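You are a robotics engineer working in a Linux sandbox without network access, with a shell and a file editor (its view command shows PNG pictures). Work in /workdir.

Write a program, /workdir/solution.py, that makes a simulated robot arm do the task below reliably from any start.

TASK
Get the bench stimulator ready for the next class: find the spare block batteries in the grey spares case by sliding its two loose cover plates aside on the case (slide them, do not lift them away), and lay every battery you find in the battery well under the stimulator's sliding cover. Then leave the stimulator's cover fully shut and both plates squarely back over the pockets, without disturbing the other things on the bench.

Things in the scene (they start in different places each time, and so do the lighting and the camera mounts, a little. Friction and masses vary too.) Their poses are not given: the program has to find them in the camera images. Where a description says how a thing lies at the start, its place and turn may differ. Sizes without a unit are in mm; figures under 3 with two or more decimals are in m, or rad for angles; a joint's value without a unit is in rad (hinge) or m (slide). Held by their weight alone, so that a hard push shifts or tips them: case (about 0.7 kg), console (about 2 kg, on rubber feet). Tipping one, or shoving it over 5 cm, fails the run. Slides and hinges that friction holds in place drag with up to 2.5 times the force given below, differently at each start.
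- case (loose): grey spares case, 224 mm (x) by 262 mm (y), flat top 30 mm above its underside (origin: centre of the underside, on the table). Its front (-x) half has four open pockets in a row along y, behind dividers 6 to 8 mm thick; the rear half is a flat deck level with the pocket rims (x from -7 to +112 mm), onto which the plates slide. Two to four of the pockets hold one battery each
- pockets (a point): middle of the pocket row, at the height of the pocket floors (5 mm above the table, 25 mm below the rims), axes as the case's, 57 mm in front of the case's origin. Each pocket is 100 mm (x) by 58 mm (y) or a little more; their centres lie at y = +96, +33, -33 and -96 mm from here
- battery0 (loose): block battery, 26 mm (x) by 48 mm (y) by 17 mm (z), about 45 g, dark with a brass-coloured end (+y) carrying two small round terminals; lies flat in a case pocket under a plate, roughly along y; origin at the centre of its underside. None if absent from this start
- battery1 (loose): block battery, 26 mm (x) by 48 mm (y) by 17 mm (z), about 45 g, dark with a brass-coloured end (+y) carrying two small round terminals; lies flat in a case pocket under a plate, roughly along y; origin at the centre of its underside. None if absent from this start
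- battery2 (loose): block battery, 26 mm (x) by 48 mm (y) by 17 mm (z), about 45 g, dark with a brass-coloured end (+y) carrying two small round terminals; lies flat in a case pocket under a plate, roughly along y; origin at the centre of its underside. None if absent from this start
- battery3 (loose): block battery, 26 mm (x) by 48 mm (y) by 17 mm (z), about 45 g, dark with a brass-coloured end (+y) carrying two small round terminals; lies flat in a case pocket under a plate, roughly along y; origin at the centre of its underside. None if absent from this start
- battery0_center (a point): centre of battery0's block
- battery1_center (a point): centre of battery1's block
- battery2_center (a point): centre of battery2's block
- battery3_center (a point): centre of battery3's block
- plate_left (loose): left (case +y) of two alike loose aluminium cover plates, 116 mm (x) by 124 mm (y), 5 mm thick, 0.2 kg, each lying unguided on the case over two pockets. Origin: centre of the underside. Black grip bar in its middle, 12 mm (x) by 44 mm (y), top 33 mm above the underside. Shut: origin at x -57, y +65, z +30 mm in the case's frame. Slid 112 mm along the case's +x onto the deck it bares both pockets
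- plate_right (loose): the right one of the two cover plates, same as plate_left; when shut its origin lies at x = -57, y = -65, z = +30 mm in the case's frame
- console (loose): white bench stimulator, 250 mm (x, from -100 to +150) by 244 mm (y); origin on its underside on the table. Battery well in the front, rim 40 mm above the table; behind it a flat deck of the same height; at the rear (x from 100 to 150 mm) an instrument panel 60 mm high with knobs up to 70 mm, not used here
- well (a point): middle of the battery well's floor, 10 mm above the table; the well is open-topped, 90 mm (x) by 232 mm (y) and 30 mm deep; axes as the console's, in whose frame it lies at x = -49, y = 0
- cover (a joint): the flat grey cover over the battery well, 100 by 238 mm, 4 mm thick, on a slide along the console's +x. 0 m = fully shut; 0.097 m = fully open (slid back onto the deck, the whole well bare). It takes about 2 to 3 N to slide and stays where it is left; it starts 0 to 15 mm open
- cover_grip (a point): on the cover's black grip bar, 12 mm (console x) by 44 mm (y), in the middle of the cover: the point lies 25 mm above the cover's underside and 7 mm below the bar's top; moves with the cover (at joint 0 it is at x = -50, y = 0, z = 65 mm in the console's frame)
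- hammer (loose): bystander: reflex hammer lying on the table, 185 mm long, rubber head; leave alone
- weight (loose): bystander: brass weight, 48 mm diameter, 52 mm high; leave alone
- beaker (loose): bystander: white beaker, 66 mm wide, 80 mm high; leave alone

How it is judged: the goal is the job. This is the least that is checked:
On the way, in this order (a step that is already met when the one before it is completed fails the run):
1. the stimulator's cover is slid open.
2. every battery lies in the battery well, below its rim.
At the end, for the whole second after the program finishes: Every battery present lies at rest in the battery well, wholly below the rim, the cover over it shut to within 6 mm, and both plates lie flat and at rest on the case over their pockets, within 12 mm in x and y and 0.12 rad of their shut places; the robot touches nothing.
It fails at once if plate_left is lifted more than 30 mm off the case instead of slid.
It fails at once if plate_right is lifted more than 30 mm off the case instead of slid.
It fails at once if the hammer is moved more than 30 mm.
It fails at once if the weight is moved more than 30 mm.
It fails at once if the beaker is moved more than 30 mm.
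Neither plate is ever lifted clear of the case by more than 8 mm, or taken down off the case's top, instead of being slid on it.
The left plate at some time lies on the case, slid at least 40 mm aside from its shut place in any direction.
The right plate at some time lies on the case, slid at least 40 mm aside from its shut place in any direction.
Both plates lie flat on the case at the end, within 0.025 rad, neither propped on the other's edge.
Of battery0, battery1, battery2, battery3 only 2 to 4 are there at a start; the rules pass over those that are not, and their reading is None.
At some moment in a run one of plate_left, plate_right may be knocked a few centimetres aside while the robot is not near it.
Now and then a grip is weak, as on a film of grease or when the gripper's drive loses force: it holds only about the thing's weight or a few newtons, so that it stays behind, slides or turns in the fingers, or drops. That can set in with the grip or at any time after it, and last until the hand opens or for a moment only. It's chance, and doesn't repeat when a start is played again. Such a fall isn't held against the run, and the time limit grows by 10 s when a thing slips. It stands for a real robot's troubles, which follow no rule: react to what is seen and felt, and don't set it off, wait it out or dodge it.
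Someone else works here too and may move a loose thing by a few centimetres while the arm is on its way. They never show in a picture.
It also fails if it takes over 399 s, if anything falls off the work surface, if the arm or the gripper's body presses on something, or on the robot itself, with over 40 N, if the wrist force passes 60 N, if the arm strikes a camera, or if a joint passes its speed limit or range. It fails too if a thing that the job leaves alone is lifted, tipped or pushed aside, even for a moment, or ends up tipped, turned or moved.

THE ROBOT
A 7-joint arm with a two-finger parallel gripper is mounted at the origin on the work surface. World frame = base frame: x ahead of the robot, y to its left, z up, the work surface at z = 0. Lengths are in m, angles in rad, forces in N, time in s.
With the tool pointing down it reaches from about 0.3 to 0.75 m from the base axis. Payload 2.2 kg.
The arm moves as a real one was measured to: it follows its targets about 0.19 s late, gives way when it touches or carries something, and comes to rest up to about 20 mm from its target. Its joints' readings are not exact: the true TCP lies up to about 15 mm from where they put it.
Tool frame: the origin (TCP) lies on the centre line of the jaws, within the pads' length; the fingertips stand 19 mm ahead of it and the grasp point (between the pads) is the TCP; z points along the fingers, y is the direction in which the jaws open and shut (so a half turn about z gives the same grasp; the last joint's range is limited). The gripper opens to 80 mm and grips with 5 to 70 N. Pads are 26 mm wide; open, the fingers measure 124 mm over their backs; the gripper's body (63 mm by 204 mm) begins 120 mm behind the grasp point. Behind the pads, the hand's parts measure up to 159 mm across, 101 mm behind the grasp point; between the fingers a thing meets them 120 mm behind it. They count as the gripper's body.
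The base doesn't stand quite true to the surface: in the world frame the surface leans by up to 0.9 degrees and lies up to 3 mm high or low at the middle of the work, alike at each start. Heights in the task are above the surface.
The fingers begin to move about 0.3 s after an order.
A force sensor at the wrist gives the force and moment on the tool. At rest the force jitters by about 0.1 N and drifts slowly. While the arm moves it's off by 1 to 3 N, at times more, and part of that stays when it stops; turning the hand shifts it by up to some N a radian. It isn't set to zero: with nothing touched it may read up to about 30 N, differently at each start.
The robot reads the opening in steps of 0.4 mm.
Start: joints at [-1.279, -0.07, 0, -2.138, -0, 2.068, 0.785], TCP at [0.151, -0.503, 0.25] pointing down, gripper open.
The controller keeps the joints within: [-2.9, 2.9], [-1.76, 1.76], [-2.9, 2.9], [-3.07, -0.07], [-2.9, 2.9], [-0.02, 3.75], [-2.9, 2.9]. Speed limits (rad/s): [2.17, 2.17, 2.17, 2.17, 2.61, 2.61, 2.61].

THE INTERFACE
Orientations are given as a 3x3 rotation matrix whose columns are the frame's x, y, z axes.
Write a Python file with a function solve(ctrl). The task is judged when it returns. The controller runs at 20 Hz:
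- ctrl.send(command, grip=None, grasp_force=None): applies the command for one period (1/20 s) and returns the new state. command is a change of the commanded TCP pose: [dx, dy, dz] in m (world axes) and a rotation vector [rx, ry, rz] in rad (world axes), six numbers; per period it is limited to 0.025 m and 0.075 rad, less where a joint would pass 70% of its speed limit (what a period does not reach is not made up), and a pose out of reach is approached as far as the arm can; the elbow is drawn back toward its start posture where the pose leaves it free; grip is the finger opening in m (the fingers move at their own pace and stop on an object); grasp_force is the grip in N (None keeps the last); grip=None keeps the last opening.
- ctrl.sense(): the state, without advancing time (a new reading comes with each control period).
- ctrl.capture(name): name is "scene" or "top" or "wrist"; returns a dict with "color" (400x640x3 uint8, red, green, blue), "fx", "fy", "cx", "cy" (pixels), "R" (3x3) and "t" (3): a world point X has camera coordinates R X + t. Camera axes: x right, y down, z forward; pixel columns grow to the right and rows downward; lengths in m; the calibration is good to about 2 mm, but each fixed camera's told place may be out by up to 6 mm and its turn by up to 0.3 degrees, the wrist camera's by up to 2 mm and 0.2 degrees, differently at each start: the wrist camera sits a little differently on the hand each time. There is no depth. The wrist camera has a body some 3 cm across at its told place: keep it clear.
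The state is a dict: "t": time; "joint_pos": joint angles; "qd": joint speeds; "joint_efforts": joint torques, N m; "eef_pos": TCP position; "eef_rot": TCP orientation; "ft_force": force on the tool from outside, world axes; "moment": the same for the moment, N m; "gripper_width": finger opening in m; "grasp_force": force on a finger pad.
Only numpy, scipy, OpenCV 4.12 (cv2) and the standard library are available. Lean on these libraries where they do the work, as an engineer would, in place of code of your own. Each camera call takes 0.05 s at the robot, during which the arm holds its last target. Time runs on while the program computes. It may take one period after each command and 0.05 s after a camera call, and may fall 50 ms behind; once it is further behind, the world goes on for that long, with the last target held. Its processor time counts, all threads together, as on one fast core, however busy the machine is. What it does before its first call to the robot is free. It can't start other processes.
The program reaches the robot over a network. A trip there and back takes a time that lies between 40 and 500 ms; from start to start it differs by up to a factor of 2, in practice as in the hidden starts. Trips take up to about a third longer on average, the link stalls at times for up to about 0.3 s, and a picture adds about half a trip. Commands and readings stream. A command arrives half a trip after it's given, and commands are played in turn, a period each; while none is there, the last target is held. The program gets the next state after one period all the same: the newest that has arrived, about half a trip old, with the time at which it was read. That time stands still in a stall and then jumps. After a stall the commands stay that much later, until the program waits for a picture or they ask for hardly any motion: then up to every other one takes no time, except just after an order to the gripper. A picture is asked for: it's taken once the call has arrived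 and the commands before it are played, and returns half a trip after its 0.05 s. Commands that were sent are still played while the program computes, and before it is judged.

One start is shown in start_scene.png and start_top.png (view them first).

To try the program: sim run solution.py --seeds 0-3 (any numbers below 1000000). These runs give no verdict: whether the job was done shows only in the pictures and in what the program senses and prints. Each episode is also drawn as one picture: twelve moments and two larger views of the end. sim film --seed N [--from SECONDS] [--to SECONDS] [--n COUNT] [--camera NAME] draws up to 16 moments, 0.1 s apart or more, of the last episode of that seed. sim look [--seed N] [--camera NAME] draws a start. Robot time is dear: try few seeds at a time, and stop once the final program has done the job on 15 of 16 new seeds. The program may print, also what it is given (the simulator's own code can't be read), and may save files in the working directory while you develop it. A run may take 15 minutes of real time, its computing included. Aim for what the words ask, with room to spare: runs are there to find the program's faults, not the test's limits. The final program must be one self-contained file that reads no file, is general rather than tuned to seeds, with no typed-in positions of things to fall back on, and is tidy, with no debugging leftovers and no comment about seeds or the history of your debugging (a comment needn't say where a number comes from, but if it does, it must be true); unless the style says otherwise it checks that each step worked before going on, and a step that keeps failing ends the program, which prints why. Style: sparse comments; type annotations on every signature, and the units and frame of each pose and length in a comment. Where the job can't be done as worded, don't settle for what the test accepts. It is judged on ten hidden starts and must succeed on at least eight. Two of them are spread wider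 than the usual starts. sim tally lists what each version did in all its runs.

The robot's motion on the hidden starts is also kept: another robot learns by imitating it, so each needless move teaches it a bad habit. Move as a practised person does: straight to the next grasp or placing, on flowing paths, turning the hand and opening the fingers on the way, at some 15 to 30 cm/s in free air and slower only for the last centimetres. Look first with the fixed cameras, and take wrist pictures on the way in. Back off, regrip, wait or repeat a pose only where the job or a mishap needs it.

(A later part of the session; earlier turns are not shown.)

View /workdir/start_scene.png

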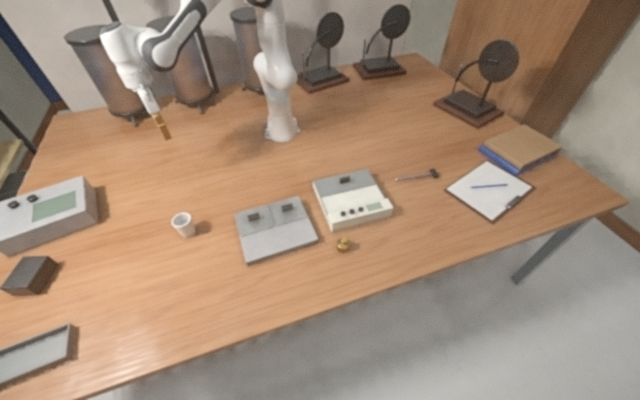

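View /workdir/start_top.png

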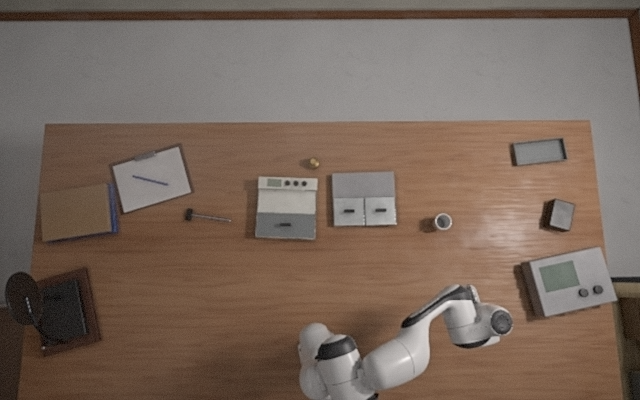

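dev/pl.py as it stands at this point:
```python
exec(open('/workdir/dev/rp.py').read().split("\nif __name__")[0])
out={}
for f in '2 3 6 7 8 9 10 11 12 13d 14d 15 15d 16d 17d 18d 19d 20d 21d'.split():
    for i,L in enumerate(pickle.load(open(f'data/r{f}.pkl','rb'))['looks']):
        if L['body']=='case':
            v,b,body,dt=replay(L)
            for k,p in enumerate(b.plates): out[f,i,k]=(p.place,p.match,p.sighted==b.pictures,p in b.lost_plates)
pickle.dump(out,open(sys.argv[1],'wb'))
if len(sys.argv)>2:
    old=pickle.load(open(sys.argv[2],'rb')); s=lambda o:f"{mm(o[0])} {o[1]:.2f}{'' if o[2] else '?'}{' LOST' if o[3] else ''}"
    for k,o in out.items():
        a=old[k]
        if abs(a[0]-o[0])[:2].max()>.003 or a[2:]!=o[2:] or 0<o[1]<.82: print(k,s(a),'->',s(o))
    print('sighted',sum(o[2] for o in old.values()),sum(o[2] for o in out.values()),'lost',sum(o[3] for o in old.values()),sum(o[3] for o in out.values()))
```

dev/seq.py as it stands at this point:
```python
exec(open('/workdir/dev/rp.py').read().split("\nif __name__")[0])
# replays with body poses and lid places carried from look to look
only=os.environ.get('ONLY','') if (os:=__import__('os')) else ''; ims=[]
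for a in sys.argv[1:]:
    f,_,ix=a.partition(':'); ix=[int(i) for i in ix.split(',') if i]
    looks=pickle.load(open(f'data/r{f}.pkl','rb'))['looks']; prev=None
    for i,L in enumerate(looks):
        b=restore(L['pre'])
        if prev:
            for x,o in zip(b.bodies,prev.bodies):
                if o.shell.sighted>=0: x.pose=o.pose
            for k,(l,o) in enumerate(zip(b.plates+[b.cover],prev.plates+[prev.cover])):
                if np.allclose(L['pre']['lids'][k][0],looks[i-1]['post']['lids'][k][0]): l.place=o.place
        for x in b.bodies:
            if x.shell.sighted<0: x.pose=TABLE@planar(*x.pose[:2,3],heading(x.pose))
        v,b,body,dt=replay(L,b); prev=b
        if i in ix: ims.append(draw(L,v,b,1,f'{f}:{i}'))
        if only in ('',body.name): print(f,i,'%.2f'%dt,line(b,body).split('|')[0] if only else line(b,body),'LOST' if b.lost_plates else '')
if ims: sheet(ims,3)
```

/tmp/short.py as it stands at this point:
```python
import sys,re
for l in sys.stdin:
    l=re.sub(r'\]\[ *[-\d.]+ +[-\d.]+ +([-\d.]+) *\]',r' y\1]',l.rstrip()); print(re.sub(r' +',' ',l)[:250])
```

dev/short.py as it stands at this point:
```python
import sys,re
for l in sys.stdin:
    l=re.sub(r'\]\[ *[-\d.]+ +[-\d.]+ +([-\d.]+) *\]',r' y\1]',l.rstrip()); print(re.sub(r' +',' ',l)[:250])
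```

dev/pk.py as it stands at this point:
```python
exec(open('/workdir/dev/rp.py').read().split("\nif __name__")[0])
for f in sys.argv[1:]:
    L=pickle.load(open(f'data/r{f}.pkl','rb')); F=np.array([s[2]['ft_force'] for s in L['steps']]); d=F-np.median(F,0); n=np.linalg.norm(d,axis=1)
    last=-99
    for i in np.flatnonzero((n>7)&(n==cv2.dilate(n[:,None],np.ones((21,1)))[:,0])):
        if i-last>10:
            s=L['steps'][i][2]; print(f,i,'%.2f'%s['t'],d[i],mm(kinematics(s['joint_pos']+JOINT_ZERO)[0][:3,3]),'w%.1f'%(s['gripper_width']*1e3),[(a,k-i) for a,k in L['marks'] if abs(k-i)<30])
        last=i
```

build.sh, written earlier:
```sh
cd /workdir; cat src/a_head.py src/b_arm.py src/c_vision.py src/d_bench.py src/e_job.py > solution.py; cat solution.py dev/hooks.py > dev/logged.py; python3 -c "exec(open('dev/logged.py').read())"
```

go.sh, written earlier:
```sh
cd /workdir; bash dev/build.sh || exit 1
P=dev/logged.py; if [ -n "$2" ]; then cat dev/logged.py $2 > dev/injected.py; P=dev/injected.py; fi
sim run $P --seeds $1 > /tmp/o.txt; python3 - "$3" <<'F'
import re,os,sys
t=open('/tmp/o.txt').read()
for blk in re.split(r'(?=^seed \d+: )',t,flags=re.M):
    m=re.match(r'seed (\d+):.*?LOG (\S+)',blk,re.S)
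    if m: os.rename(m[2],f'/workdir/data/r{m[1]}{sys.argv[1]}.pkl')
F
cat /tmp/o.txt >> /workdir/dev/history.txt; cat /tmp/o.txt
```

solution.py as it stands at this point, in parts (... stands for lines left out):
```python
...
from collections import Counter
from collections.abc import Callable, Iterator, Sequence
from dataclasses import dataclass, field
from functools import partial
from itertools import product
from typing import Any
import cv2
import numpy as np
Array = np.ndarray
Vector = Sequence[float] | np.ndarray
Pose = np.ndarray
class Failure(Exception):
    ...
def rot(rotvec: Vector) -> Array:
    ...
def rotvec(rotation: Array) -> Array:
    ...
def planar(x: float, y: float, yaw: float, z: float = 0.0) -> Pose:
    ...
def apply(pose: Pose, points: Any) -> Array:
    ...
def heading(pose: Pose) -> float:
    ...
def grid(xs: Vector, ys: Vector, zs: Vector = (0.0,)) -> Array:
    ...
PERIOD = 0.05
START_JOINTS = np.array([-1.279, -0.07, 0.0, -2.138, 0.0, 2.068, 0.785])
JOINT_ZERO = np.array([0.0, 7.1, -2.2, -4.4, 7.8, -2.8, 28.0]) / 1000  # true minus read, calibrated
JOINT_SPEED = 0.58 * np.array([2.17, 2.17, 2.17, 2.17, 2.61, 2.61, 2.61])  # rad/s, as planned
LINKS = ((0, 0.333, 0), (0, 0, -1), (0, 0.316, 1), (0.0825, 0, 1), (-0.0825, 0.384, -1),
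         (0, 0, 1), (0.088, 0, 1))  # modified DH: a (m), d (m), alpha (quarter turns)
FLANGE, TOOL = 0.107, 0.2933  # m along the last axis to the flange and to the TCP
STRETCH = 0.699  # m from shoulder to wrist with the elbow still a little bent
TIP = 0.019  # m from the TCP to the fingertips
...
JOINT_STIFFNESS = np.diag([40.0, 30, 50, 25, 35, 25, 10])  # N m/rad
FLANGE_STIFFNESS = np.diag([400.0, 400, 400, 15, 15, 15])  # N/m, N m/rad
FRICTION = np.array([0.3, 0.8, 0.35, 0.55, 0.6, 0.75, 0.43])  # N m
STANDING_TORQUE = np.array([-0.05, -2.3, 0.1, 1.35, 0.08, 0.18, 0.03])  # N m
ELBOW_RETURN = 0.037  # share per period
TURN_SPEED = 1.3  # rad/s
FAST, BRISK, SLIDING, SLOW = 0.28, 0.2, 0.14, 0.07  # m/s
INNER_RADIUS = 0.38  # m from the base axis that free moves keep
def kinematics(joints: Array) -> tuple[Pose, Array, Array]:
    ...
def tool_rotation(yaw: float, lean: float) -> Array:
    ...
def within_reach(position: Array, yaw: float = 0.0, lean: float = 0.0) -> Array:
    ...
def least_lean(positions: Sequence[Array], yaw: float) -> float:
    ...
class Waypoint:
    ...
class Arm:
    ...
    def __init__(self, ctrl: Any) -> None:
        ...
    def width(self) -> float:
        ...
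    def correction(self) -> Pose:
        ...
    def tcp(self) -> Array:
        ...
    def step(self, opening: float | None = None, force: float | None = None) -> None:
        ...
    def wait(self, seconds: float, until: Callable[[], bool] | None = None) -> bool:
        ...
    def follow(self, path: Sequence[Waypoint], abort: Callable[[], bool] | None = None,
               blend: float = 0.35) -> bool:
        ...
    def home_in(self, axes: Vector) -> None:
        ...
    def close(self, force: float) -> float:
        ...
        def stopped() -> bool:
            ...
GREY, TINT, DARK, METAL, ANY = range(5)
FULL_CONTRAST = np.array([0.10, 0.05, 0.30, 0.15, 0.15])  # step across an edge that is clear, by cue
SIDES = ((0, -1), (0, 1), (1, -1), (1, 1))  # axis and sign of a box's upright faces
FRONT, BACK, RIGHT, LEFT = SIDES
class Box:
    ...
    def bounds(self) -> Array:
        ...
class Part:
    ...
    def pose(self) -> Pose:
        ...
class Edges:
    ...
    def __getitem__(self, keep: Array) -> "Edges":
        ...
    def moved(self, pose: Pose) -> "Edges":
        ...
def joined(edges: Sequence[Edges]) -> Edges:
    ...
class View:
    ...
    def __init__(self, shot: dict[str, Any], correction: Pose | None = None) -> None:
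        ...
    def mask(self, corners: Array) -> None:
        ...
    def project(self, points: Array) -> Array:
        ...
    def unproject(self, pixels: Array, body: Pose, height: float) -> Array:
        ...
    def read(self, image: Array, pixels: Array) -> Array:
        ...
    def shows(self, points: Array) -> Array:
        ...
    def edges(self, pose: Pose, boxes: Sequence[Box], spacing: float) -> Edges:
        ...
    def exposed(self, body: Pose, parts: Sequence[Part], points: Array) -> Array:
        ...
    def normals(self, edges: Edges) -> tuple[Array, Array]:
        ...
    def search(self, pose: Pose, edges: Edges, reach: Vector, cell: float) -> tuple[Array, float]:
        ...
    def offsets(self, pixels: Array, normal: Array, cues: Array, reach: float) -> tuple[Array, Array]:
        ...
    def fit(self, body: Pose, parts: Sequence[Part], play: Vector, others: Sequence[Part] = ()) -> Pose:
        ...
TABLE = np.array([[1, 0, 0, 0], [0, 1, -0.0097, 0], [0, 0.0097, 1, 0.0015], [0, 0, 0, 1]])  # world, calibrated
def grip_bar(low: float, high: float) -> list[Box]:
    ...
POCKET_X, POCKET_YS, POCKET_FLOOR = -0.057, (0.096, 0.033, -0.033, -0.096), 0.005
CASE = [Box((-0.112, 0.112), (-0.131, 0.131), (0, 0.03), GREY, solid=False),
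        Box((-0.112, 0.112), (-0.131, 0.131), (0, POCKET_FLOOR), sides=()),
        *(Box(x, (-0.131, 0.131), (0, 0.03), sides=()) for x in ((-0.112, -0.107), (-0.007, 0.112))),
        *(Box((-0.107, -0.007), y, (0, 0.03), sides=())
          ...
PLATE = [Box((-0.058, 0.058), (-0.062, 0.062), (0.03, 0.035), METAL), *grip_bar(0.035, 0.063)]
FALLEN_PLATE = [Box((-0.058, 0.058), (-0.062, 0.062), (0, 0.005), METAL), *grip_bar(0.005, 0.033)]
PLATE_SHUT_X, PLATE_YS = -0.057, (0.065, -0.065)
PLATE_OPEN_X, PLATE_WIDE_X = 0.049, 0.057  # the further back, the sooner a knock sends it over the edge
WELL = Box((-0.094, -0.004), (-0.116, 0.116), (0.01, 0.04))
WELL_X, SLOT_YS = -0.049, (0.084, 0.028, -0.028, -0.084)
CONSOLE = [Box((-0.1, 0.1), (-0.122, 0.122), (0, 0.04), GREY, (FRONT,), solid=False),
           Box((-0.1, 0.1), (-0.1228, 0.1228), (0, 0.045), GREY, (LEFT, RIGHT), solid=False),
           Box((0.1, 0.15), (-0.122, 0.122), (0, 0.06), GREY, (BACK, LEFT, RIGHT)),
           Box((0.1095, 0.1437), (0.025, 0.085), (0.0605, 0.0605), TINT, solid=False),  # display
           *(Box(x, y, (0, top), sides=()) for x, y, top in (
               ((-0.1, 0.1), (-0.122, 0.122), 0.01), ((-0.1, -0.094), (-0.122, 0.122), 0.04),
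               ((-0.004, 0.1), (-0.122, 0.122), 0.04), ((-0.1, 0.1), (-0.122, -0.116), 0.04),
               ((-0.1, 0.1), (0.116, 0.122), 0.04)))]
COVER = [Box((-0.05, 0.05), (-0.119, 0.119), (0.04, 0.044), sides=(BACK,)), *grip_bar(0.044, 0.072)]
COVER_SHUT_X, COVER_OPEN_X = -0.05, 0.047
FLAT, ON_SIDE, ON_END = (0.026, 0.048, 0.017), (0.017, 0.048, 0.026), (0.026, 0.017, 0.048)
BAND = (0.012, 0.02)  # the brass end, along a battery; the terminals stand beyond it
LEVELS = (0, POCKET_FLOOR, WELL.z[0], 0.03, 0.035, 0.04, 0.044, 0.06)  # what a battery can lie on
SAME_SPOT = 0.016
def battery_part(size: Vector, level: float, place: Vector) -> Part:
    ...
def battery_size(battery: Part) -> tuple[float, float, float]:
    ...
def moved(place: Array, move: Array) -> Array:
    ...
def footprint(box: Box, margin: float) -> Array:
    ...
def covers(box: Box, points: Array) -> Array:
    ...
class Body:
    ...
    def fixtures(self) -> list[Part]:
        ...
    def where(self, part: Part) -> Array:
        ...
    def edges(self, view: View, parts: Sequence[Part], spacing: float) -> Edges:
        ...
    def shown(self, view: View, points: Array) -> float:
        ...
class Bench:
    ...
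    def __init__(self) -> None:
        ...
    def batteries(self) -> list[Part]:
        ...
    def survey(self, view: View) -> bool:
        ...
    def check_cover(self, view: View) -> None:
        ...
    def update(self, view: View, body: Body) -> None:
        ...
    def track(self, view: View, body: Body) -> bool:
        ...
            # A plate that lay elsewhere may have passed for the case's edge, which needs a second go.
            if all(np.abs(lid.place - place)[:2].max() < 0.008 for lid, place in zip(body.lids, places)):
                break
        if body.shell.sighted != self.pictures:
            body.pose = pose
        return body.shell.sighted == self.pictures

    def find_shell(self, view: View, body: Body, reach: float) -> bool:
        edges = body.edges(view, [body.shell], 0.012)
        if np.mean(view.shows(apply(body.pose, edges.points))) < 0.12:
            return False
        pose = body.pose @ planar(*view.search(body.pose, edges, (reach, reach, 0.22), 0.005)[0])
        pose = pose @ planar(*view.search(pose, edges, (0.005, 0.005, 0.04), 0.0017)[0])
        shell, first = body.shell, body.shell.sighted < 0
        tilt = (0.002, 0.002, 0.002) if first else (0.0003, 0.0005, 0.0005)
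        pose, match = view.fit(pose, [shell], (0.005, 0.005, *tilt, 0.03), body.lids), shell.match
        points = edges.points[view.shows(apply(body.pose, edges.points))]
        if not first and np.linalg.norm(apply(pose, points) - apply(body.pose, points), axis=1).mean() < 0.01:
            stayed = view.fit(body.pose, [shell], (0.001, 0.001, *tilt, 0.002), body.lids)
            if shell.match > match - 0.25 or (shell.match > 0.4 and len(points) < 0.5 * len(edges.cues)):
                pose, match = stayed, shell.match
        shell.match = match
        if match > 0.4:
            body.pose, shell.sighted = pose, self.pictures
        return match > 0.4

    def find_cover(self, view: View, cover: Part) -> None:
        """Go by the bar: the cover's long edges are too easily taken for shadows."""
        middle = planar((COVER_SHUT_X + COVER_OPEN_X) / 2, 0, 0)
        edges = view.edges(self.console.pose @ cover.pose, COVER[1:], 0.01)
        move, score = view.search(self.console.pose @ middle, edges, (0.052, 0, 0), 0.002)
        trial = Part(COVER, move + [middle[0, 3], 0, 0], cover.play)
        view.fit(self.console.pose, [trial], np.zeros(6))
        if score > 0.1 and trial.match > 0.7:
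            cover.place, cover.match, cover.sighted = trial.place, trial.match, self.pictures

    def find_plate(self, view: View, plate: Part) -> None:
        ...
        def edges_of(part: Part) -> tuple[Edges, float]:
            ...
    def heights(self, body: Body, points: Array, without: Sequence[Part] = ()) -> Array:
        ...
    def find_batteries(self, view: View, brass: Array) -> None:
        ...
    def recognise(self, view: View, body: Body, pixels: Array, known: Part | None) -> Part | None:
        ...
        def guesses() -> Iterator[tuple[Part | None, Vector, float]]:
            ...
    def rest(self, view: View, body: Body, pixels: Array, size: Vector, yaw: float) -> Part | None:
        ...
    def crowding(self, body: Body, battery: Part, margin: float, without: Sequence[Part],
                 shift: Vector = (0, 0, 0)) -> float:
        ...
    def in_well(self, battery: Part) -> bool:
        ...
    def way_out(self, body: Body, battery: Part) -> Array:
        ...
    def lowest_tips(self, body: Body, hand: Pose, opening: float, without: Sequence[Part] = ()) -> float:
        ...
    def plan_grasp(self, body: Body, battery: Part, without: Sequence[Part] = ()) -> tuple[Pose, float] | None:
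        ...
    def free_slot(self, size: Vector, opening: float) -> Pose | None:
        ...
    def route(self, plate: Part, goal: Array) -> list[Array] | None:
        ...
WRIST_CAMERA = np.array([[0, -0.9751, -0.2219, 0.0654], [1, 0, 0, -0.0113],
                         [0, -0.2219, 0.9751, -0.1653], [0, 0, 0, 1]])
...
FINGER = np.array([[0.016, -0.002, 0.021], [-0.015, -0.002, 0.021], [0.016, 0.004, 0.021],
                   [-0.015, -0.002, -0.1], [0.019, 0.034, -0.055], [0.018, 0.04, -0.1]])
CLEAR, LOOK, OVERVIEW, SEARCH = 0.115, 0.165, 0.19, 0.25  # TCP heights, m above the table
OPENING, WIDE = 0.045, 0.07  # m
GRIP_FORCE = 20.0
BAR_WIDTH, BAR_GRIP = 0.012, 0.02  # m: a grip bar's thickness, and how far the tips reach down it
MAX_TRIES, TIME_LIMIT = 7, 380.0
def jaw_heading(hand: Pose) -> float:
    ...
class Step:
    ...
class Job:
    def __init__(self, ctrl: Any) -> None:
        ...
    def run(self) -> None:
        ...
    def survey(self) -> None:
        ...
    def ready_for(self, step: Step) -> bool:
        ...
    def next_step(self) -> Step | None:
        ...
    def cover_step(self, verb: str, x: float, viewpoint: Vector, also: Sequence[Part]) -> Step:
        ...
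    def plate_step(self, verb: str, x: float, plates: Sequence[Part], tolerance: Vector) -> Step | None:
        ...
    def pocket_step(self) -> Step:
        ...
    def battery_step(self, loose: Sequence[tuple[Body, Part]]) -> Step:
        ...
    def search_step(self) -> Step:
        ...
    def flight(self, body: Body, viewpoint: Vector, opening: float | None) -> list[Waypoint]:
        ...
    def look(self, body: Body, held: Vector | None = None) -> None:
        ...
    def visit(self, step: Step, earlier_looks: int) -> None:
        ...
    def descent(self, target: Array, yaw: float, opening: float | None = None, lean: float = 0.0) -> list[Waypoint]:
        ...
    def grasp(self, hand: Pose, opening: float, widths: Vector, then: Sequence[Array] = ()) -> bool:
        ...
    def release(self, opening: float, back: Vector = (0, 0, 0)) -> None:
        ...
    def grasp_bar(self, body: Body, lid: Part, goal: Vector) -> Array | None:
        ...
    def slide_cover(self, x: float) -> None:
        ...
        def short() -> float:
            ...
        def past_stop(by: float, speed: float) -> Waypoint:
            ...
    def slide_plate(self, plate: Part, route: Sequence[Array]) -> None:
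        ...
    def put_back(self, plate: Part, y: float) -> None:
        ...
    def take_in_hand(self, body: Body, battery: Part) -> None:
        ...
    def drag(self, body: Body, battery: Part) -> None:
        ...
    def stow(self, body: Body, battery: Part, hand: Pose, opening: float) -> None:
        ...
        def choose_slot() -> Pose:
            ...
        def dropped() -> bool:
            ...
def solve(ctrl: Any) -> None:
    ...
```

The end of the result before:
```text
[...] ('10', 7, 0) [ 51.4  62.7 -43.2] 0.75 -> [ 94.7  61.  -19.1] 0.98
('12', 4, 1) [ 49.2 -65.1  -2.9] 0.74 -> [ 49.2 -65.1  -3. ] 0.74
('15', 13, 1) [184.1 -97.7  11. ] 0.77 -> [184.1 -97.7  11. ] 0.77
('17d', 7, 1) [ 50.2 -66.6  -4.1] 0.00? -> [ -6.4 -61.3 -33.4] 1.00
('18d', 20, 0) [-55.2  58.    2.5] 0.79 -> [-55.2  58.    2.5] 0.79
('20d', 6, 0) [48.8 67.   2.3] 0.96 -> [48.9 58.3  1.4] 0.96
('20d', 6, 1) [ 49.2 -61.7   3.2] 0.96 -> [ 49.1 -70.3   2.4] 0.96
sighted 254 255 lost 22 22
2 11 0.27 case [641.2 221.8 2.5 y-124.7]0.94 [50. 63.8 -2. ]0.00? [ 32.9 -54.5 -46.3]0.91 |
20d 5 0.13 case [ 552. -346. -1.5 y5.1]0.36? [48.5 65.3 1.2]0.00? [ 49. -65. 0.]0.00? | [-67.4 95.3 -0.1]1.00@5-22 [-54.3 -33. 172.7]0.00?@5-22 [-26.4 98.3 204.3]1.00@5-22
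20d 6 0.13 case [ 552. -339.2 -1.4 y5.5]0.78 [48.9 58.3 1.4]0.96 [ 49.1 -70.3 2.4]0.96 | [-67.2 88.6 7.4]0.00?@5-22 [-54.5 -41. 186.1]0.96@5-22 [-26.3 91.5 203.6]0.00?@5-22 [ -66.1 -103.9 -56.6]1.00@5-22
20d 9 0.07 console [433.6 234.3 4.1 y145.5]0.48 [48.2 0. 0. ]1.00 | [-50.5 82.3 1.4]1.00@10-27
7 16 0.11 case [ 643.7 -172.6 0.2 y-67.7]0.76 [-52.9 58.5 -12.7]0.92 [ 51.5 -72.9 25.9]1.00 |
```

```bash
cd /workdir && export OMP_NUM_THREADS=1 && python3 - <<'E'
exec(open('dev/ed.py').read())
sub(B,"if shell.match > match - 0.25 or (shell.match > 0.4 and len(points) < 0.5 * len(edges.cues)):","if shell.match > match - 0.15 or (shell.match > 0.4 and len(points) < 0.55 * len(edges.cues)):")
E
bash dev/build.sh; python3 dev/pl.py /tmp/pl3.pkl /tmp/pl1.pkl | grep -E "^\('(7|20d)'|sigh"; for f in 12 15 18d 19d 20d 21d; do python3 dev/seq.py $f | sed -E 's/\]\[ *[-0-9.]+ +[-0-9.]+/ /; s/(\][01]\.[0-9]+\??).*/\1/' | awk '{$1="";$3="";print}' | sort -s -k2,2 | tr -s ' ' | paste -sd';' | sed 's/case\|console//g'; done
```

```text
('7', 16, 0) [-54.   65.7   7.6] 0.93 -> [-52.9  58.5 -12.7] 0.92
('7', 16, 1) [ 53.1 -63.3  47.6] 1.00 -> [ 51.5 -72.9  25.9] 1.00
sighted 254 255 lost 22 22
 1  [ 639.1 -237.8 -0.9 -101.5]1.00; 2  [ 639. -238.5 -0.9 -101.3]0.62; 3  [ 637.5 -238.2 -0.8 -101.1]0.72; 4  [ 637.4 -237.3 -0.7 -101.1]1.00; 5  [ 637.8 -237.1 -0.7 -101.1]0.68; 6  [ 637.1 -237.7 -0.6 -100.9]0.76; 8  [ 637.2 -237.3 -0.6 -101.1]0.98; 10  [ 637.5 -238.1 -0.6 -100.8]0.88; 12  [ 637.7 -239. -0.5 -100.5]1.00; 15  [ 637. -237.2 -0.4 -100.2]0.95; 16  [ 637.4 -238.1 -0.3 -100.5]1.00; 17  [ 637.3 -239.1 -0.3 -100.3]1.00; 0  [583.5 348.8 5.7 -116.9]1.00; 7  [584.1 349.6 5.8 -117.1]1.00; 9  [583.9 349. 5.8 -117.7]0.99; 11  [583.8 349. 5.8 -117.7]1.00; 13  [583.7 348.8 5.8 -117.9]1.00; 14  [584. 349.3 5.8 -117.5]1.00
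 1  [529.6 322. 4.7 -138.9]1.00; 2  [530.2 323. 4.7 -138.8]0.96; 3  [530. 321.7 4.7 -138.8]0.77; 5  [529.8 322.1 4.8 -138.8]1.00; 7  [529.6 322.1 4.8 -139. ]0.81; 8  [529.7 320.8 4.9 -139. ]0.76; 9  [529.8 321.5 4.8 -138.8]0.64; 10  [530.1 320.9 4.9 -138.9]0.89; 11  [529.2 320.7 5. -139. ]0.57; 12  [530.1 319.8 5. -138.8]0.71; 13  [530.2 321.1 5. -138.7]0.66; 14  [530.1 320.8 5. -139. ]0.98; 16  [530. 326.2 5.1 -141.6]0.83; 0  [ 507.8 -181.1 0.3 -35.3]0.93; 4  [ 508.4 -181.2 0.3 -35.6]0.51; 6  [ 508. -184. 0.3 -46.1]0.91; 15  [ 507.6 -184. 0.3 -46.3]0.88; 17  [ 507.7 -184.1 0.3 -46.3]0.82; 18  [ 507.2 -184.9 0.3 -46.8]0.76; 19  [ 507. -184.5 0.3 -46.8]0.67; 20  [ 507.2 -184.6 0.4 -46.9]0.93; 21  [ 507.2 -184.6 0.4 -47.1]0.68; 22  [ 506.8 -184.2 0.4 -47.1]0.61; 23  [ 506.7 -184.1 0.4 -47.1]0.62; 24  [ 507.2 -184.8 0.5 -47.1]1.00
 1  [ 675.7 -108.3 0.5 -132.3]0.98; 2  [ 675.6 -108.3 0.5 -132.1]0.98; 3  [ 674.5 -109.1 0.6 -132. ]1.00; 11  [ 674.9 -109.6 0.7 -131.6]1.00; 12  [ 674.9 -109.7 0.7 -131.3]1.00; 14  [ 674.9 -109.9 0.8 -130.9]1.00; 15  [ 674.5 -109.3 0.8 -130.8]1.00; 16  [ 674.6 -109.3 0.9 -130.8]0.99; 19  [ 674.6 -108.4 0.9 -131.1]1.00; 20  [ 675.3 -108.5 1. -131.3]1.00; 21  [ 675.5 -108.6 1.1 -131. ]0.99; 0  [618.8 279. 5. 19.4]1.00; 4  [618.9 279.5 5.1 19.4]0.87; 5  [618.5 278.4 5.1 19.4]1.00; 6  [618.7 277.7 5.1 19.4]1.00; 7  [618.9 276.7 5.2 19.4]0.94; 8  [618.8 276.4 5.2 19.5]0.94; 9  [618.8 276.3 5.3 19.5]0.94; 10  [618.4 278.1 5.4 19.6]1.00; 13  [618.8 278.4 5.3 19.7]1.00; 17  [618.9 278.4 5.3 19.6]1.00; 18  [618.7 278.5 5.3 19.5]1.00
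 1  [ 447.2 -307.4 -1.5 -143.5]1.00; 2  [ 447.8 -307.6 -1.4 -143.1]1.00; 3  [ 446.8 -307.3 -1.4 -142.6]0.90; 4  [ 445. -331.5 -1.6 -136.7]0.79; 7  [ 447.5 -308.3 -1.3 -133. ]1.00; 8  [ 447.5 -307.7 -1.3 -133.5]1.00; 10  [ 447.4 -307.9 -1.3 -133.4]1.00; 11  [ 447. -307.9 -1.3 -133.4]0.48; 13  [ 447.5 -308.1 -1.3 -133.7]1.00; 14  [ 447.7 -308.3 -1.2 -133.9]1.00; 17  [ 448. -307.8 -1.2 -134.5]0.99; 18  [ 448.2 -308.3 -1.2 -134.5]1.00; 19  [ 447.8 -307.6 -1.2 -135. ]0.99; 0  [560.6 347. 4. 7.2]1.00; 5  [560.6 347. 4. 7.2]0.00?; 6  [560.7 347.2 4. 7.2]0.91; 9  [560.6 346.8 4.1 7. ]1.00; 12  [560.6 346.8 4.1 7. ]1.00; 15  [560.7 346.8 4.1 7.1]1.00; 16  [560.7 346.1 4.2 7.1]1.00
 1  [ 553.2 -345.6 -1.6 5.1]0.77; 2  [ 553. -345.7 -1.6 5.3]1.00; 3  [ 552.4 -346. -1.5 5.2]1.00; 4  [ 552. -346. -1.5 5.1]0.78; 5  [ 552. -339.1 -1.4 5.9]0.53; 6  [ 552. -347.8 -1.4 4.6]1.00; 11  [ 552.3 -347.5 -1.4 4.8]1.00; 12  [ 552.2 -347.5 -1.3 4.7]1.00; 14  [ 552.5 -346.8 -1.2 4.5]0.76; 15  [ 552.1 -346.2 -1.2 4.2]0.99; 16  [ 551.8 -346.2 -1.2 4.2]0.59; 18  [ 552.4 -346. -1.1 4.2]1.00; 19  [ 552.3 -345.6 -1.1 4.2]0.94; 20  [ 552.2 -345.5 -1. 4.2]0.91; 21  [ 552.1 -345.3 -1. 4. ]0.90; 24  [ 552.2 -345.4 -0.9 3.8]1.00; 25  [ 552.6 -345.8 -0.8 3.4]1.00; 26  [ 552.4 -346.2 -0.8 3.7]1.00; 0  [433.8 234.2 4. 146.1]1.00; 7  [434.6 232.9 4. 152. ]0.94; 8  [433.7 233.7 4. 151.3]1.00; 9  [433.9 233.8 4. 151.1]0.48; 10  [433.1 233.7 4. 150.5]1.00; 13  [433.9 234.3 4. 149.5]1.00; 17  [433.9 234.2 4. 149. ]1.00; 22  [433.8 234.2 3.9 148.8]1.00; 23  [433.5 234.2 3.9 148.3]1.00
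 1  [515.6 321.1 4.8 -126.3]1.00; 2  [515.9 322.1 4.9 -126.3]1.00; 3  [515.2 321.7 4.9 -126.5]1.00; 4  [514.6 321.7 5. -126.5]0.94; 6  [514.7 321.6 5.1 -126.3]1.00; 7  [514.5 319.8 5. -126.2]1.00; 8  [514.5 321.1 5. -126.1]0.96; 10  [514.5 321.3 5.1 -125.9]1.00; 11  [514.4 321.4 5.1 -125.6]1.00; 13  [514.4 321.3 5.1 -125.7]1.00; 14  [514.3 321.4 5.1 -125.6]0.97; 15  [514.4 321.8 5.1 -125.6]1.00; 16  [514.4 321.9 5.2 -125.6]1.00; 17  [514.4 322.1 5.3 -125.5]1.00; 18  [514.6 322.3 5.3 -125.8]0.99; 19  [514.6 322.4 5.4 -126.2]0.99; 20  [514.6 322.4 5.4 -126.5]0.99; 21  [514.6 322.4 5.5 -126.8]0.99; 22  [514.6 322.4 5.5 -127. ]0.99; 0  [ 430.6 -283.6 -0.5 -119.2]1.00; 5  [ 430.3 -282.9 -0.5 -119.4]0.95; 9  [ 430.4 -283.5 -0.6 -119.4]1.00; 12  [ 430.5 -283.4 -0.6 -119.2]1.00
```

```bash
cd /workdir && export OMP_NUM_THREADS=1 && python3 - <<'E'
exec(open('dev/ed.py').read())
between(B,"    def find_shell(","    def find_cover(",'''    def find_shell(self, view: View, body: Body, reach: float) -> bool:
        """Find the body within `reach` (m). Once seen, it is taken to have moved only on clear evidence."""
        shell, edges = body.shell, body.edges(view, [body.shell], 0.012)
        shown = view.shows(apply(body.pose, edges.points))
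        if shown.mean() < 0.12:
            return False
        pose = body.pose @ planar(*view.search(body.pose, edges, (reach, reach, 0.22), 0.005)[0])
        pose = pose @ planar(*view.search(pose, edges, (0.005, 0.005, 0.04), 0.0017)[0])
        tilt = (0.002, 0.002, 0.002) if shell.sighted < 0 else (0.0003, 0.0005, 0.0005)
        pose = view.fit(pose, [shell], (0.005, 0.005, *tilt, 0.03), body.lids)
        if shell.sighted >= 0:
            shift = np.linalg.norm(apply(pose - body.pose, edges.points[shown]), axis=1).mean()
            match, stayed = shell.match, view.fit(body.pose, [shell], (0.001, 0.001, *tilt, 0.002), body.lids)
            clear = match > max(0.88, shell.match + 0.15) and (shift > 0.01 or shown.mean() > 0.55)
            if clear or (shell.match < 0.4 and match > 0.6):
                shell.match = match
            else:
                pose = stayed
        if shell.match >= 0.4:
            body.pose, shell.sighted = pose, self.pictures
        return shell.match >= 0.4

''')
E
bash dev/build.sh;  for f in 15 19d 20d; do python3 dev/seq.py $f | sed -E 's/\]\[ *[-0-9.]+ +[-0-9.]+/ /; s/(\][01]\.[0-9]+\??).*/\1/' | awk '{$1="";$3="";print}' | sort -s -k2,2 | tr -s ' ' | paste -sd';' | sed 's/case\|console//g'; done;  bash dev/go.sh 21-23 dev/inj_drop.py d | python3 dev/short.py; python3 dev/pk.py 21d 22d 23d
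```

```text
 1  [529.6 322. 4.7 -138.9]1.00; 2  [530.2 323. 4.7 -138.8]0.96; 3  [530. 321.7 4.7 -138.8]0.77; 5  [529.8 322.1 4.8 -138.8]1.00; 7  [529.6 322.1 4.8 -139. ]0.81; 8  [529.7 320.8 4.9 -139. ]0.76; 9  [529.8 321.5 4.8 -138.8]0.64; 10  [530.1 320.9 4.9 -138.9]0.89; 11  [529.2 320.7 5. -139. ]0.57; 12  [530.1 319.8 5. -138.8]0.71; 13  [530.2 321.1 5. -138.7]0.66; 14  [530.1 320.8 5. -139. ]0.98; 16  [529.5 321.1 5. -138.9]0.60; 0  [ 507.8 -181.1 0.3 -35.3]0.93; 4  [ 508.4 -181.2 0.3 -35.6]0.51; 6  [ 508. -184. 0.3 -46.1]0.91; 15  [ 507.6 -184. 0.3 -46.3]0.88; 17  [ 507.7 -184.1 0.3 -46.3]0.82; 18  [ 507.2 -184.9 0.3 -46.8]0.76; 19  [ 507. -184.5 0.3 -46.8]0.67; 20  [ 507.2 -184.6 0.4 -46.9]0.93; 21  [ 507.2 -184.6 0.4 -47.1]0.68; 22  [ 506.8 -184.2 0.4 -47.1]0.61; 23  [ 506.7 -184.1 0.4 -47.1]0.62; 24  [ 507.2 -184.8 0.5 -47.1]1.00
 1  [ 447.2 -307.4 -1.5 -143.5]1.00; 2  [ 447.8 -307.6 -1.4 -143.1]1.00; 3  [ 446.8 -307.3 -1.4 -142.6]0.90; 4  [ 448.1 -308.3 -1.3 -141.9]1.00; 7  [ 447.1 -308.4 -1.3 -141.3]1.00; 8  [ 447.2 -307.6 -1.3 -141. ]0.99; 10  [ 446.9 -307.8 -1.3 -140.6]1.00; 11  [ 446.6 -307.8 -1.3 -140.5]0.48; 13  [ 447.4 -308.1 -1.3 -140.2]0.98; 14  [ 447.6 -308.5 -1.2 -140. ]1.00; 17  [ 447.7 -307.9 -1.2 -140.2]1.00; 18  [ 448.4 -308.6 -1.2 -139.7]1.00; 19  [ 447.7 -307.7 -1.2 -139.6]0.99; 0  [560.6 347. 4. 7.2]1.00; 5  [560.6 347. 4. 7.2]0.00?; 6  [560.7 347.2 4. 7.2]0.91; 9  [560.6 346.8 4.1 7. ]1.00; 12  [560.6 346.8 4.1 7. ]1.00; 15  [560.7 346.8 4.1 7.1]1.00; 16  [560.7 346.1 4.2 7.1]1.00
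 1  [ 553.2 -345.6 -1.6 5.1]0.77; 2  [ 553. -345.7 -1.6 5.3]1.00; 3  [ 552.4 -346. -1.5 5.2]1.00; 4  [ 552. -346. -1.5 5.1]0.78; 5  [ 552. -346. -1.5 5.1]0.36?; 6  [ 552. -346.9 -1.4 5.2]1.00; 11  [ 552.3 -347.3 -1.3 5.4]1.00; 12  [ 552.2 -347.4 -1.2 5.2]1.00; 14  [ 552.6 -346.6 -1.2 5.1]0.81; 15  [ 552.1 -346.2 -1.1 4.7]0.99; 16  [ 551.9 -346.2 -1.1 4.7]0.59; 18  [ 552.4 -346. -1.1 4.7]1.00; 19  [ 552.3 -345.6 -1. 4.7]0.93; 20  [ 552.3 -345.5 -1. 4.7]0.93; 21  [ 552.1 -345.2 -0.9 4.5]0.90; 24  [ 552.3 -345.3 -0.8 4.2]1.00; 25  [ 552.6 -345.8 -0.7 3.9]1.00; 26  [ 552.3 -346.2 -0.7 4.1]1.00; 0  [433.8 234.2 4. 146.1]1.00; 7  [434.6 232.9 4. 152. ]0.94; 8  [433.7 233.7 4. 151.3]1.00; 9  [433.9 233.8 4. 151.1]0.48; 10  [433.1 233.7 4. 150.5]1.00; 13  [433.9 234.3 4. 149.5]1.00; 17  [433.9 234.2 4. 149. ]1.00; 22  [433.8 234.2 3.9 148.8]1.00; 23  [433.5 234.2 3.9 148.3]1.00
seed 21: ran (101.47 s, 1.32 s of it while the program computed)
 peaks (forces smoothed over 0.04 s; joint_speed as a share of its limit): {'wrist_N': 15.6, 'joint_speed': 0.58}; upsets: ['plate_left knocked at 43.1 s']
 printed:
 3.4 look0 console [ 430.6 -283.6 -0.5 y-119.3]1.00 [-43.2 0. 0. ]0.91 |
 5.4 grasp err[-0.6 -0.7 1. ] w10.3 F[-6.3 6.7 -0.3] True
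 7.2 release err[-5. 0.6 0.2] w10.3 F[-11.4 6.4 -0. ]
 10.5 look1 case [515.6 321.1 4.8 y-126.3]1.00 [-55. 65.1 15.4]0.97 [-58.1 -64. -4.6]1.00 |
 12.6 grasp err[0.9 0.2 0.8] w10.3 F[-6.3 5.7 -0.4] True
 14.2 release err[ 0.2 -0.4 3.2] w10.3 F[-6.6 5.8 0.3]
 16.0 look2 case [515.9 321.9 4.8 y-126.3]1.00 [-55. 64.1 18.5]1.00 [ 49. -65. 0.]1.00? | [-58.3 -32.9 -28.1]1.00@5-22 [-63.8 -95.4 50.3]0.94@5-22
 18.0 grasp err[1.4 1.4 0.2] w10.3 F[-6. 5.7 -1. ] True
 19.6 release err[-0.2 -1. 3.2] w10.3 F[-6.7 5.7 0.4]
 21.3 look3 case [515.2 321.6 4.9 y-126.6]1.00 [50.9 64.7 -0.9]0.99 [ 49. -65. 0.]1.00? | [-57.1 -33. -17.1]1.00@5-22 [-62.6 -95.1 115.8]1.00@5-22 [-63.2 96.9 41.6]1.00@5-22 [-53.1 33.5 -75.7]1.00@5-22
 23.4 grasp err[0. 1.5 0.5] w24.4 F[-6.3 5.8 -1.2] True
 DROP after 50 steps
 27.0 look4 console [ 430.3 -282.8 -0.5 y-119.4]0.94 [47. 0. 0.]0.91? | [-51.5 86.7 -65.7]1.00@10-27
 29.6 look5 case [514.7 321.5 5. y-126.4]1.00 [50.9 64.7 -0.9]0.99? [ 50.4 -65.6 -2.9]1.00 | [-57.2 -32.3 -0.2]1.00@5-22 [-63. -94.7 98.1]1.00@5-22 [-53.1 33.5 -75.7]1.00?@5-22
 31.6 grasp err[-0.8 -0.8 1.3] w24.4 F[-6.4 5.7 -0.7] True
 34.7 look6 console [ 430.4 -283.5 -0.6 y-119.4]1.00 [47.6 0. 0. ]1.00 | [-51. 87.4 -35.6]1.00@10-27
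 36.4 release err[-2.7 2.2 0.8] w24.1 F[-6.5 5.9 -0.9]
 39.8 look7 case [514.7 321.4 5. y-126.3]1.00 [50.9 65.5 1.9]1.00 [ 50.3 -65.4 -3.9]0.94 | [-56.9 -32.5 51.6]1.00@5-22 [-53.2 34.2 -38.9]1.00@5-22
 41.7 grasp err[-0.3 -0.7 0.5] w24.4 F[-6.5 5.4 0.4] True
 DROP after 7 steps
 44.6 look8 case [514.5 321.2 5.1 y-126.1]1.00 [50.9 65.5 1.9]1.00? [ 50.6 -65.9 -15.3]0.99 | [-53.2 34.2 -38.9]1.00?@5-22
 46.0 look9 case [514.4 321.3 5.1 y-125.8]1.00 [ 92.3 58.2 -29.4]0.99 [ 50.7 -66.5 -20.3]0.97 | [-52.6 34.2 -44.8]1.00@5-22 [ -38.2 -26.7 -1195.5]0.90@5-31
 48.6 grasp err[-2.2 -1.8 1.4] w24.1 F[-6.4 5.5 -0.8] True
 52.4 look10 console [ 430.5 -283.4 -0.6 y-119.3]1.00 [47.5 0. 0. ]1.00 | [-51. 87.4 -35.6]1.00?@10-27 [-52. 30.1 -5.8]1.00@10-27
 54.2 release err[-2.3 2.2 0.7] w24.1 F[-6.5 6. -1.5]
 57.8 look11 case [514.6 321.3 5.1 y-125.7]1.00 [ 92.1 58. -28.2]1.00 [ 50.7 -66.5 -20.3]0.97? | [ -38. -27.3 -1210.9]0.90@5-31
 61.2 drag err[28.4 7. 8.1] w0.4 F[-4.4 6.1 4.2]
 64.3 look12 case [514.4 321.5 5.1 y-125.5]1.00 [ 92.1 57.7 -28.2]1.00 [ 50.6 -66.7 -20.6]1.00 | [ -59.4 -34.2 -754.9]0.95@5-31
 66.6 grasp err[1. 0.1 1.2] w14.9 F[-6.4 6. -0.4] True
 DROP after 5 steps
 69.3 look13 case [514.3 321.5 5.1 y-125.2]1.00 [ 92.1 57.7 -28.2]1.00? [ 50.7 -66.9 -18.1]0.99 | [ -61. -31. -1008.4]0.96@5-22
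 71.8 grasp err[-2.5 -0.9 1.2] w48.1 F[-6.4 6. -0.9] True
 75.7 look14 console [ 430.6 -283.4 -0.6 y-119.2]1.00 [47.5 0. 0. ]1.00 | [-51. 87.4 -35.6]1.00?@10-27 [-52. 30.1 -5.8]1.00?@10-27 [-50.9 -25.8 1.1]1.00@10-27
 77.5 release err[-2.1 1.9 -0.7] w48.1 F[-6. 5.8 -0.7]
 79.0 look15 console [ 430.5 -283.6 -0.6 y-119.]1.00 [47.5 0. 0. ]0.98 | [-51. 87.4 -35.6]1.00?@10-27 [-52. 30.1 -5.8]1.00?@10-27 [-51.3 -25.9 -18. ]1.00@10-27 [ -51.4 -80.7 -926.5]1.00@10-27
 81.3 grasp err[-0.4 0.2 -0.2] w10.3 F[-6.4 5.8 -1.3] True
 83.2 release err[ 5.5 -0.8 -0.2] w10.3 F[ 0.2 5.3 -5.2]
 86.4 look16 case [515.1 321.5 5.1 y-125.1]1.00 [ 91.6 57.4 -27.4]1.00 [ 50.5 -66.7 -19.5]1.00 |
 88.6 grasp err[1.7 0.7 0. ] w10.3 F[-6.7 5.5 1.8] True
 91.2 release err[6. 5.1 2.9] w10.3 F[-5.6 6.4 -0. ]
 93.3 look17 case [515.1 322.2 5.2 y-125.3]0.99 [ 90.6 63.2 -44.7]1.00 [-57. -65. 0.]1.00? |
 95.3 grasp err[ 2.1 1.9 -1.1] w10.3 F[-6.5 5.9 -1.5] True
 98.0 release err[4.9 6.4 2.6] w10.3 F[-5.7 6. -0.3]
 99.5 look18 case [515.5 321.7 5.2 y-125.2]1.00 [-56.5 67.5 2.1]1.00 [-55.3 -64.8 1.1]1.00 |
 Done: the batteries are in the well, the cover and both plates are shut.
 LOG /workdir/data/run_1055_1799224263.pkl
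seed 22: ran (62.44 s, 0.29 s of it while the program computed)
 peaks (forces smoothed over 0.04 s; joint_speed as a share of its limit): {'wrist_N': 7.37, 'joint_speed': 0.57}
 printed:
 4.4 look0 console [555.2 191. 3.3 y98.]1.00 [-34.4 0. 0. ]0.98 |
 6.7 grasp err[ 0.7 0. -0.4] w10.3 F[ -5.9 -11.2 -14.1] True
 8.7 release err[-4.7 -0.5 0.5] w10.6 F[-10. -11.2 -16.9]
 11.4 look1 case [ 648. -207.3 0.2 y44.7]1.00 [-54.9 65.8 1.1]0.98 [-56.2 -65.9 -7.8]1.00 |
 13.5 grasp err[ 0.9 -0.4 0.1] w10.3 F[ -4.5 -10.3 -17.9] True
 15.1 release err[-2.6 0.6 3.3] w10.3 F[ -4.8 -10.1 -16.5]
 17.0 look2 case [ 647.8 -207.6 0.2 y45.]1.00 [49. 65. 0.]0.98? [-56.4 -66.7 1. ]0.98 | [-63.4 32.6 69.1]1.00@5-22
 19.1 grasp err[ 0.4 -1.3 -0.9] w10.3 F[ -4.1 -10.2 -17.8] True
 20.7 release err[-5.1 2.2 3.3] w10.3 F[ -4.2 -9.8 -15.9]
 22.5 look3 case [ 647.7 -208. 0.2 y44.8]1.00 [47.4 65.1 1.2]0.99 [ 49. -65. 0.]0.98? | [-63.1 32.9 65.9]1.00@5-22 [-58.6 -32.1 122.9]1.00@5-22
 24.7 grasp err[-0.5 -0.3 0. ] w24.1 F[ -4.2 -10.4 -18.1] True
 DROP after 45 steps
 27.7 look4 console [555.2 192.1 3.3 y97.8]0.94 [47. 0. 0.]0.98? |
 29.6 look5 console [555.2 191.3 3.3 y98.]1.00 [47.3 0. 0. ]0.95 | [-68.3 90.9 49.4]1.00@10-27
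 32.2 look6 case [ 648. -207.9 0.2 y44.8]1.00 [47.2 65.4 1.7]0.99 [ 47. -63.6 -2.3]1.00 | [-58.9 -32. 122.1]1.00@5-22
 34.2 grasp err[-0.8 0.1 -0.5] w24.1 F[ -4.3 -10.2 -17.6] True
 37.4 look7 console [555.5 191. 3.2 y98.1]1.00 [47.5 0. 0. ]1.00 | [-68. 91.3 41.2]1.00@10-27
 39.1 release err[-0.6 -0.3 0.6] w24.1 F[ -4.1 -10.4 -17.3]
 40.8 look8 console [555.3 191. 3.1 y98.3]1.00 [47.5 0. 0. ]1.00? | [-68. 91. 51.5]1.00@10-27 [-49.4 26.9 2.2]1.00@10-27
 43.0 grasp err[-0.7 -0.4 -0.6] w10.3 F[ -4.3 -10.5 -16.6] True
 45.1 release err[ 6. 0.7 -0.1] w10.6 F[ 1.5 -10.7 -21.6]
 47.9 look9 case [ 648.4 -207.5 0.3 y44.3]1.00 [47.8 65.4 1.2]0.98 [ 47. -63.6 -2.3]1.00? |
 49.9 grasp err[ 1.5 -0.3 -0.6] w10.3 F[ -4.5 -10.4 -17.9] True
 52.4 release err[ 7.3 -2.5 2.5] w10.3 F[ -3.3 -10.5 -16.9]
 54.4 look10 case [ 648.4 -207.7 0.3 y44.3]1.00 [-57. 65. 0.]0.98? [ 47.5 -63.7 3.3]0.99 |
 56.4 grasp err[ 1.2 -1.9 -1.5] w10.6 F[ -4.2 -10.6 -18.7] True
 58.9 release err[ 6.4 -5.5 2.4] w10.3 F[ -3.2 -10.8 -16.9]
 60.5 look11 case [ 647.9 -208. 0.3 y44.3]1.00 [-54.9 64.3 0.9]1.00 [-55.3 -65.7 -2.6]0.99 |
 Done: the batteries are in the well, the cover and both plates are shut.
 LOG /workdir/data/run_1056_1799224176.pkl
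seed 23: ran (81.37 s, 0.81 s of it while the program computed)
 peaks (forces smoothed over 0.04 s; joint_speed as a share of its limit): {'wrist_N': 8.2, 'joint_speed': 0.46}; upsets: ['console was moved 27 mm at 2.5 s', 'plate_right knocked at 34.9 s']
 printed:
 3.7 look0 console [ 508.7 -205.6 0.8 y-85.3]1.00 [-38.4 0. 0. ]0.98 |
 5.9 grasp err[ 0. -1.2 0.7] w10.3 F[-16. 9. 1.5] True
 7.8 release err[-5.8 0.3 0.4] w10.3 F[-18.7 9. -0.6]
 10.8 look1 case [474.4 243.7 4. y-118.8]0.98 [-56.8 65.6 -15.4]0.98 [-57.1 -65.8 0.7]1.00 |
 13.0 grasp err[ 0.5 -0.6 2. ] w10.3 F[-14. 8.4 -1.6] True
 14.7 release err[-4.3 0.3 3.2] w10.3 F[-14.2 7.8 -0.4]
 16.7 look2 case [474.6 244.3 4. y-118.8]1.00 [-57. 65. -13.1]1.00 [ 49. -65. 0.]1.00? | [-67.9 -33.3 59.9]1.00@5-22 [-52.5 -95.8 102.8]1.00@5-22
 18.7 grasp err[1.1 0.6 1. ] w11.0 F[-13.7 8.3 -1.5] True
 20.4 release err[ 0.1 -0.6 3.2] w10.3 F[-14.5 7.8 -0.6]
 22.1 look3 case [473.9 244.5 4.1 y-119.2]0.99 [50.8 64.3 -1.2]0.99 [ 49. -65. 0.]1.00? | [-67.2 -33.6 55.6]1.00@5-22 [-52.1 -96.3 73.2]1.00@5-22 [ -53.3 95.8 -164. ]0.96@5-22 [-54. 32.9 192. ]0.96@5-22
 24.3 grasp err[-0.4 -0.2 1.4] w24.1 F[-13.8 8.2 -1.5] True
 DROP after 40 steps
 27.4 look4 console [ 508.6 -204.6 0.8 y-85.3]0.96 [47. 0. 0.]0.98? |
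 28.9 look5 console [ 508.3 -205. 0.9 y-85.7]0.91 [47.7 0. 0. ]1.00 | [-10. 66.2 37.9]0.90@10-36
 31.2 look6 case [473.5 243.7 4.2 y-119.2]1.00 [50.8 64.3 -1.2]0.99? [ 50.4 -63.7 -2.9]0.98 | [-67.3 -28.4 47.3]1.00@5-22 [-51.6 -94.3 77.1]1.00@5-22 [-54. 32.9 192. ]0.96?@5-22
 33.2 grasp err[-1.5 -1.3 1.9] w23.7 F[-14.1 8.1 -1.5] True
 35.9 look7 console [ 508.5 -205.1 0.9 y-86.3]1.00 [47.7 0. 0. ]1.00 | [-11.6 66.7 2. ]0.95@10-36
 37.7 release err[-2.3 0.9 0.5] w23.7 F[-14.1 8.2 -1.5]
 40.8 look8 case [473.7 243.3 4.3 y-118.9]0.92 [50.7 65.5 0.8]0.97 [ 50.4 -63.7 -2.9]0.98? | [-67.7 -28.3 65.1]1.00@5-22 [-54.5 34.9 197.3]1.00@5-22 LOST
 42.5 look9 case [473.1 243.3 4.3 y-118.9]1.00 [50.7 65.5 0.8]0.97? [ 17.1 -123.8 -2.9]1.00 | [-66.5 -31.5 50.2]1.00@5-22 [-54.5 34.9 197.3]1.00?@5-22
 45.1 grasp err[-0.7 -1.1 1.8] w24.4 F[-14.2 8.3 -1.3] True
 DROP after 29 steps
 48.2 look10 console [ 508.5 -205.1 0.9 y-86.3]1.00 [47.7 0. 0. ]0.98 | [-11.7 66.8 0.1]1.00@10-36 [ -51.4 67.6 3369.3]1.00@10-36 [-46. 13.7 111.2]1.00@10-27
 51.2 look11 case [473.5 244.2 4.4 y-119.1]0.99 [50.9 64.9 -1.5]0.94 [ 17.1 -123.8 -2.9]1.00? | [-53.9 33.9 203.4]1.00@5-22
 53.3 grasp err[-0.7 -0.8 1.1] w24.1 F[-14.2 7.9 0.4] True
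 56.8 look12 console [ 508.5 -205.3 0.9 y-86.4]1.00 [47.7 0. 0. ]0.98 | [-11.7 66.8 0.1]1.00?@10-36 [ -51.4 67.6 3369.3]1.00?@10-36 [-46. 13.6 112. ]1.00@10-27
 58.5 release err[-2.3 1.2 -0.1] w24.1 F[-14.2 8.3 -1.6]
 60.1 look13 console [ 508.5 -205.3 1. y-86.3]1.00 [47.7 0. 0. ]1.00 | [-11.7 66.8 0.1]1.00?@10-36 [ -51.4 67.6 3369.3]1.00?@10-36 [-45.9 13.6 112.3]1.00@10-27 [-50.6 -82.5 -13.6]1.00@10-27
 62.4 grasp err[-0.4 1.8 -0.5] w11.0 F[-11.7 8.5 -4. ] True
 64.7 release err[ 5.8 -0.4 -0.3] w10.3 F[-7.8 8.8 -5.8]
 67.1 look14 case [473.4 243.6 4.5 y-119.]1.00 [50.9 64.9 -1.5]0.94? [ 17.2 -124. -3.8]1.00 |
 69.1 grasp err[ 0.5 -0.6 1.5] w11.0 F[-13.2 8.5 -1.5] True
 71.3 release err[4.3 2.3 3. ] w10.3 F[-13.7 8.1 -1.8]
 73.2 look15 case [473. 244.3 4.6 y-119.2]1.00 [51.6 64.9 -0.7]1.00 [-57. -65. 0.]1.00? |
 75.2 grasp err[ 1.3 1. -0.1] w10.3 F[-13.8 8.2 -2. ] True
 77.7 release err[5. 4.6 2.8] w10.3 F[-13.6 9. -1.5]
 79.4 look16 case [473.7 244.2 4.7 y-119.2]1.00 [-56.3 66. -1.7]1.00 [-55.4 -66.1 -4. ]1.00 |
 Done: the batteries are in the well, the cover and both plates are shut.
 LOG /workdir/data/run_1058_1799224221.pkl
seed 21 drawn, picture: /workdir/pics/film_55_21.png
seed 22 drawn, picture: /workdir/pics/film_55_22.png
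seed 23 drawn, picture: /workdir/pics/film_55_23.png
3 run
21d 122 6.97 [-6.5 -0.1  3.2] [ 478.1 -290.6   71.7] w10.3 [('release', np.int64(6))]
21d 1075 60.73 [-5.5 -2.6 25.5] [469.2 297.2  53.7] w0.4 [('drag', np.int64(11))]
21d 1469 82.90 [ 6.  -0.5 -5.9] [ 380.5 -278.3   70.2] w10.3 [('release', np.int64(8))]
22d 783 44.85 [ 5.8 -0.4 -4. ] [505.6 185.2  73.3] w10.6 [('release', np.int64(6))]
23d 1078 63.66 [ 7.   1.9 -2.4] [ 506.6 -204.    71.1] w10.3 [('grasp', np.int64(-23)), ('release', np.int64(21))]
23d 1091 64.31 [ 6.8  0.4 -6.3] [ 458.6 -199.7   71.2] w10.3 [('release', np.int64(8))]
```

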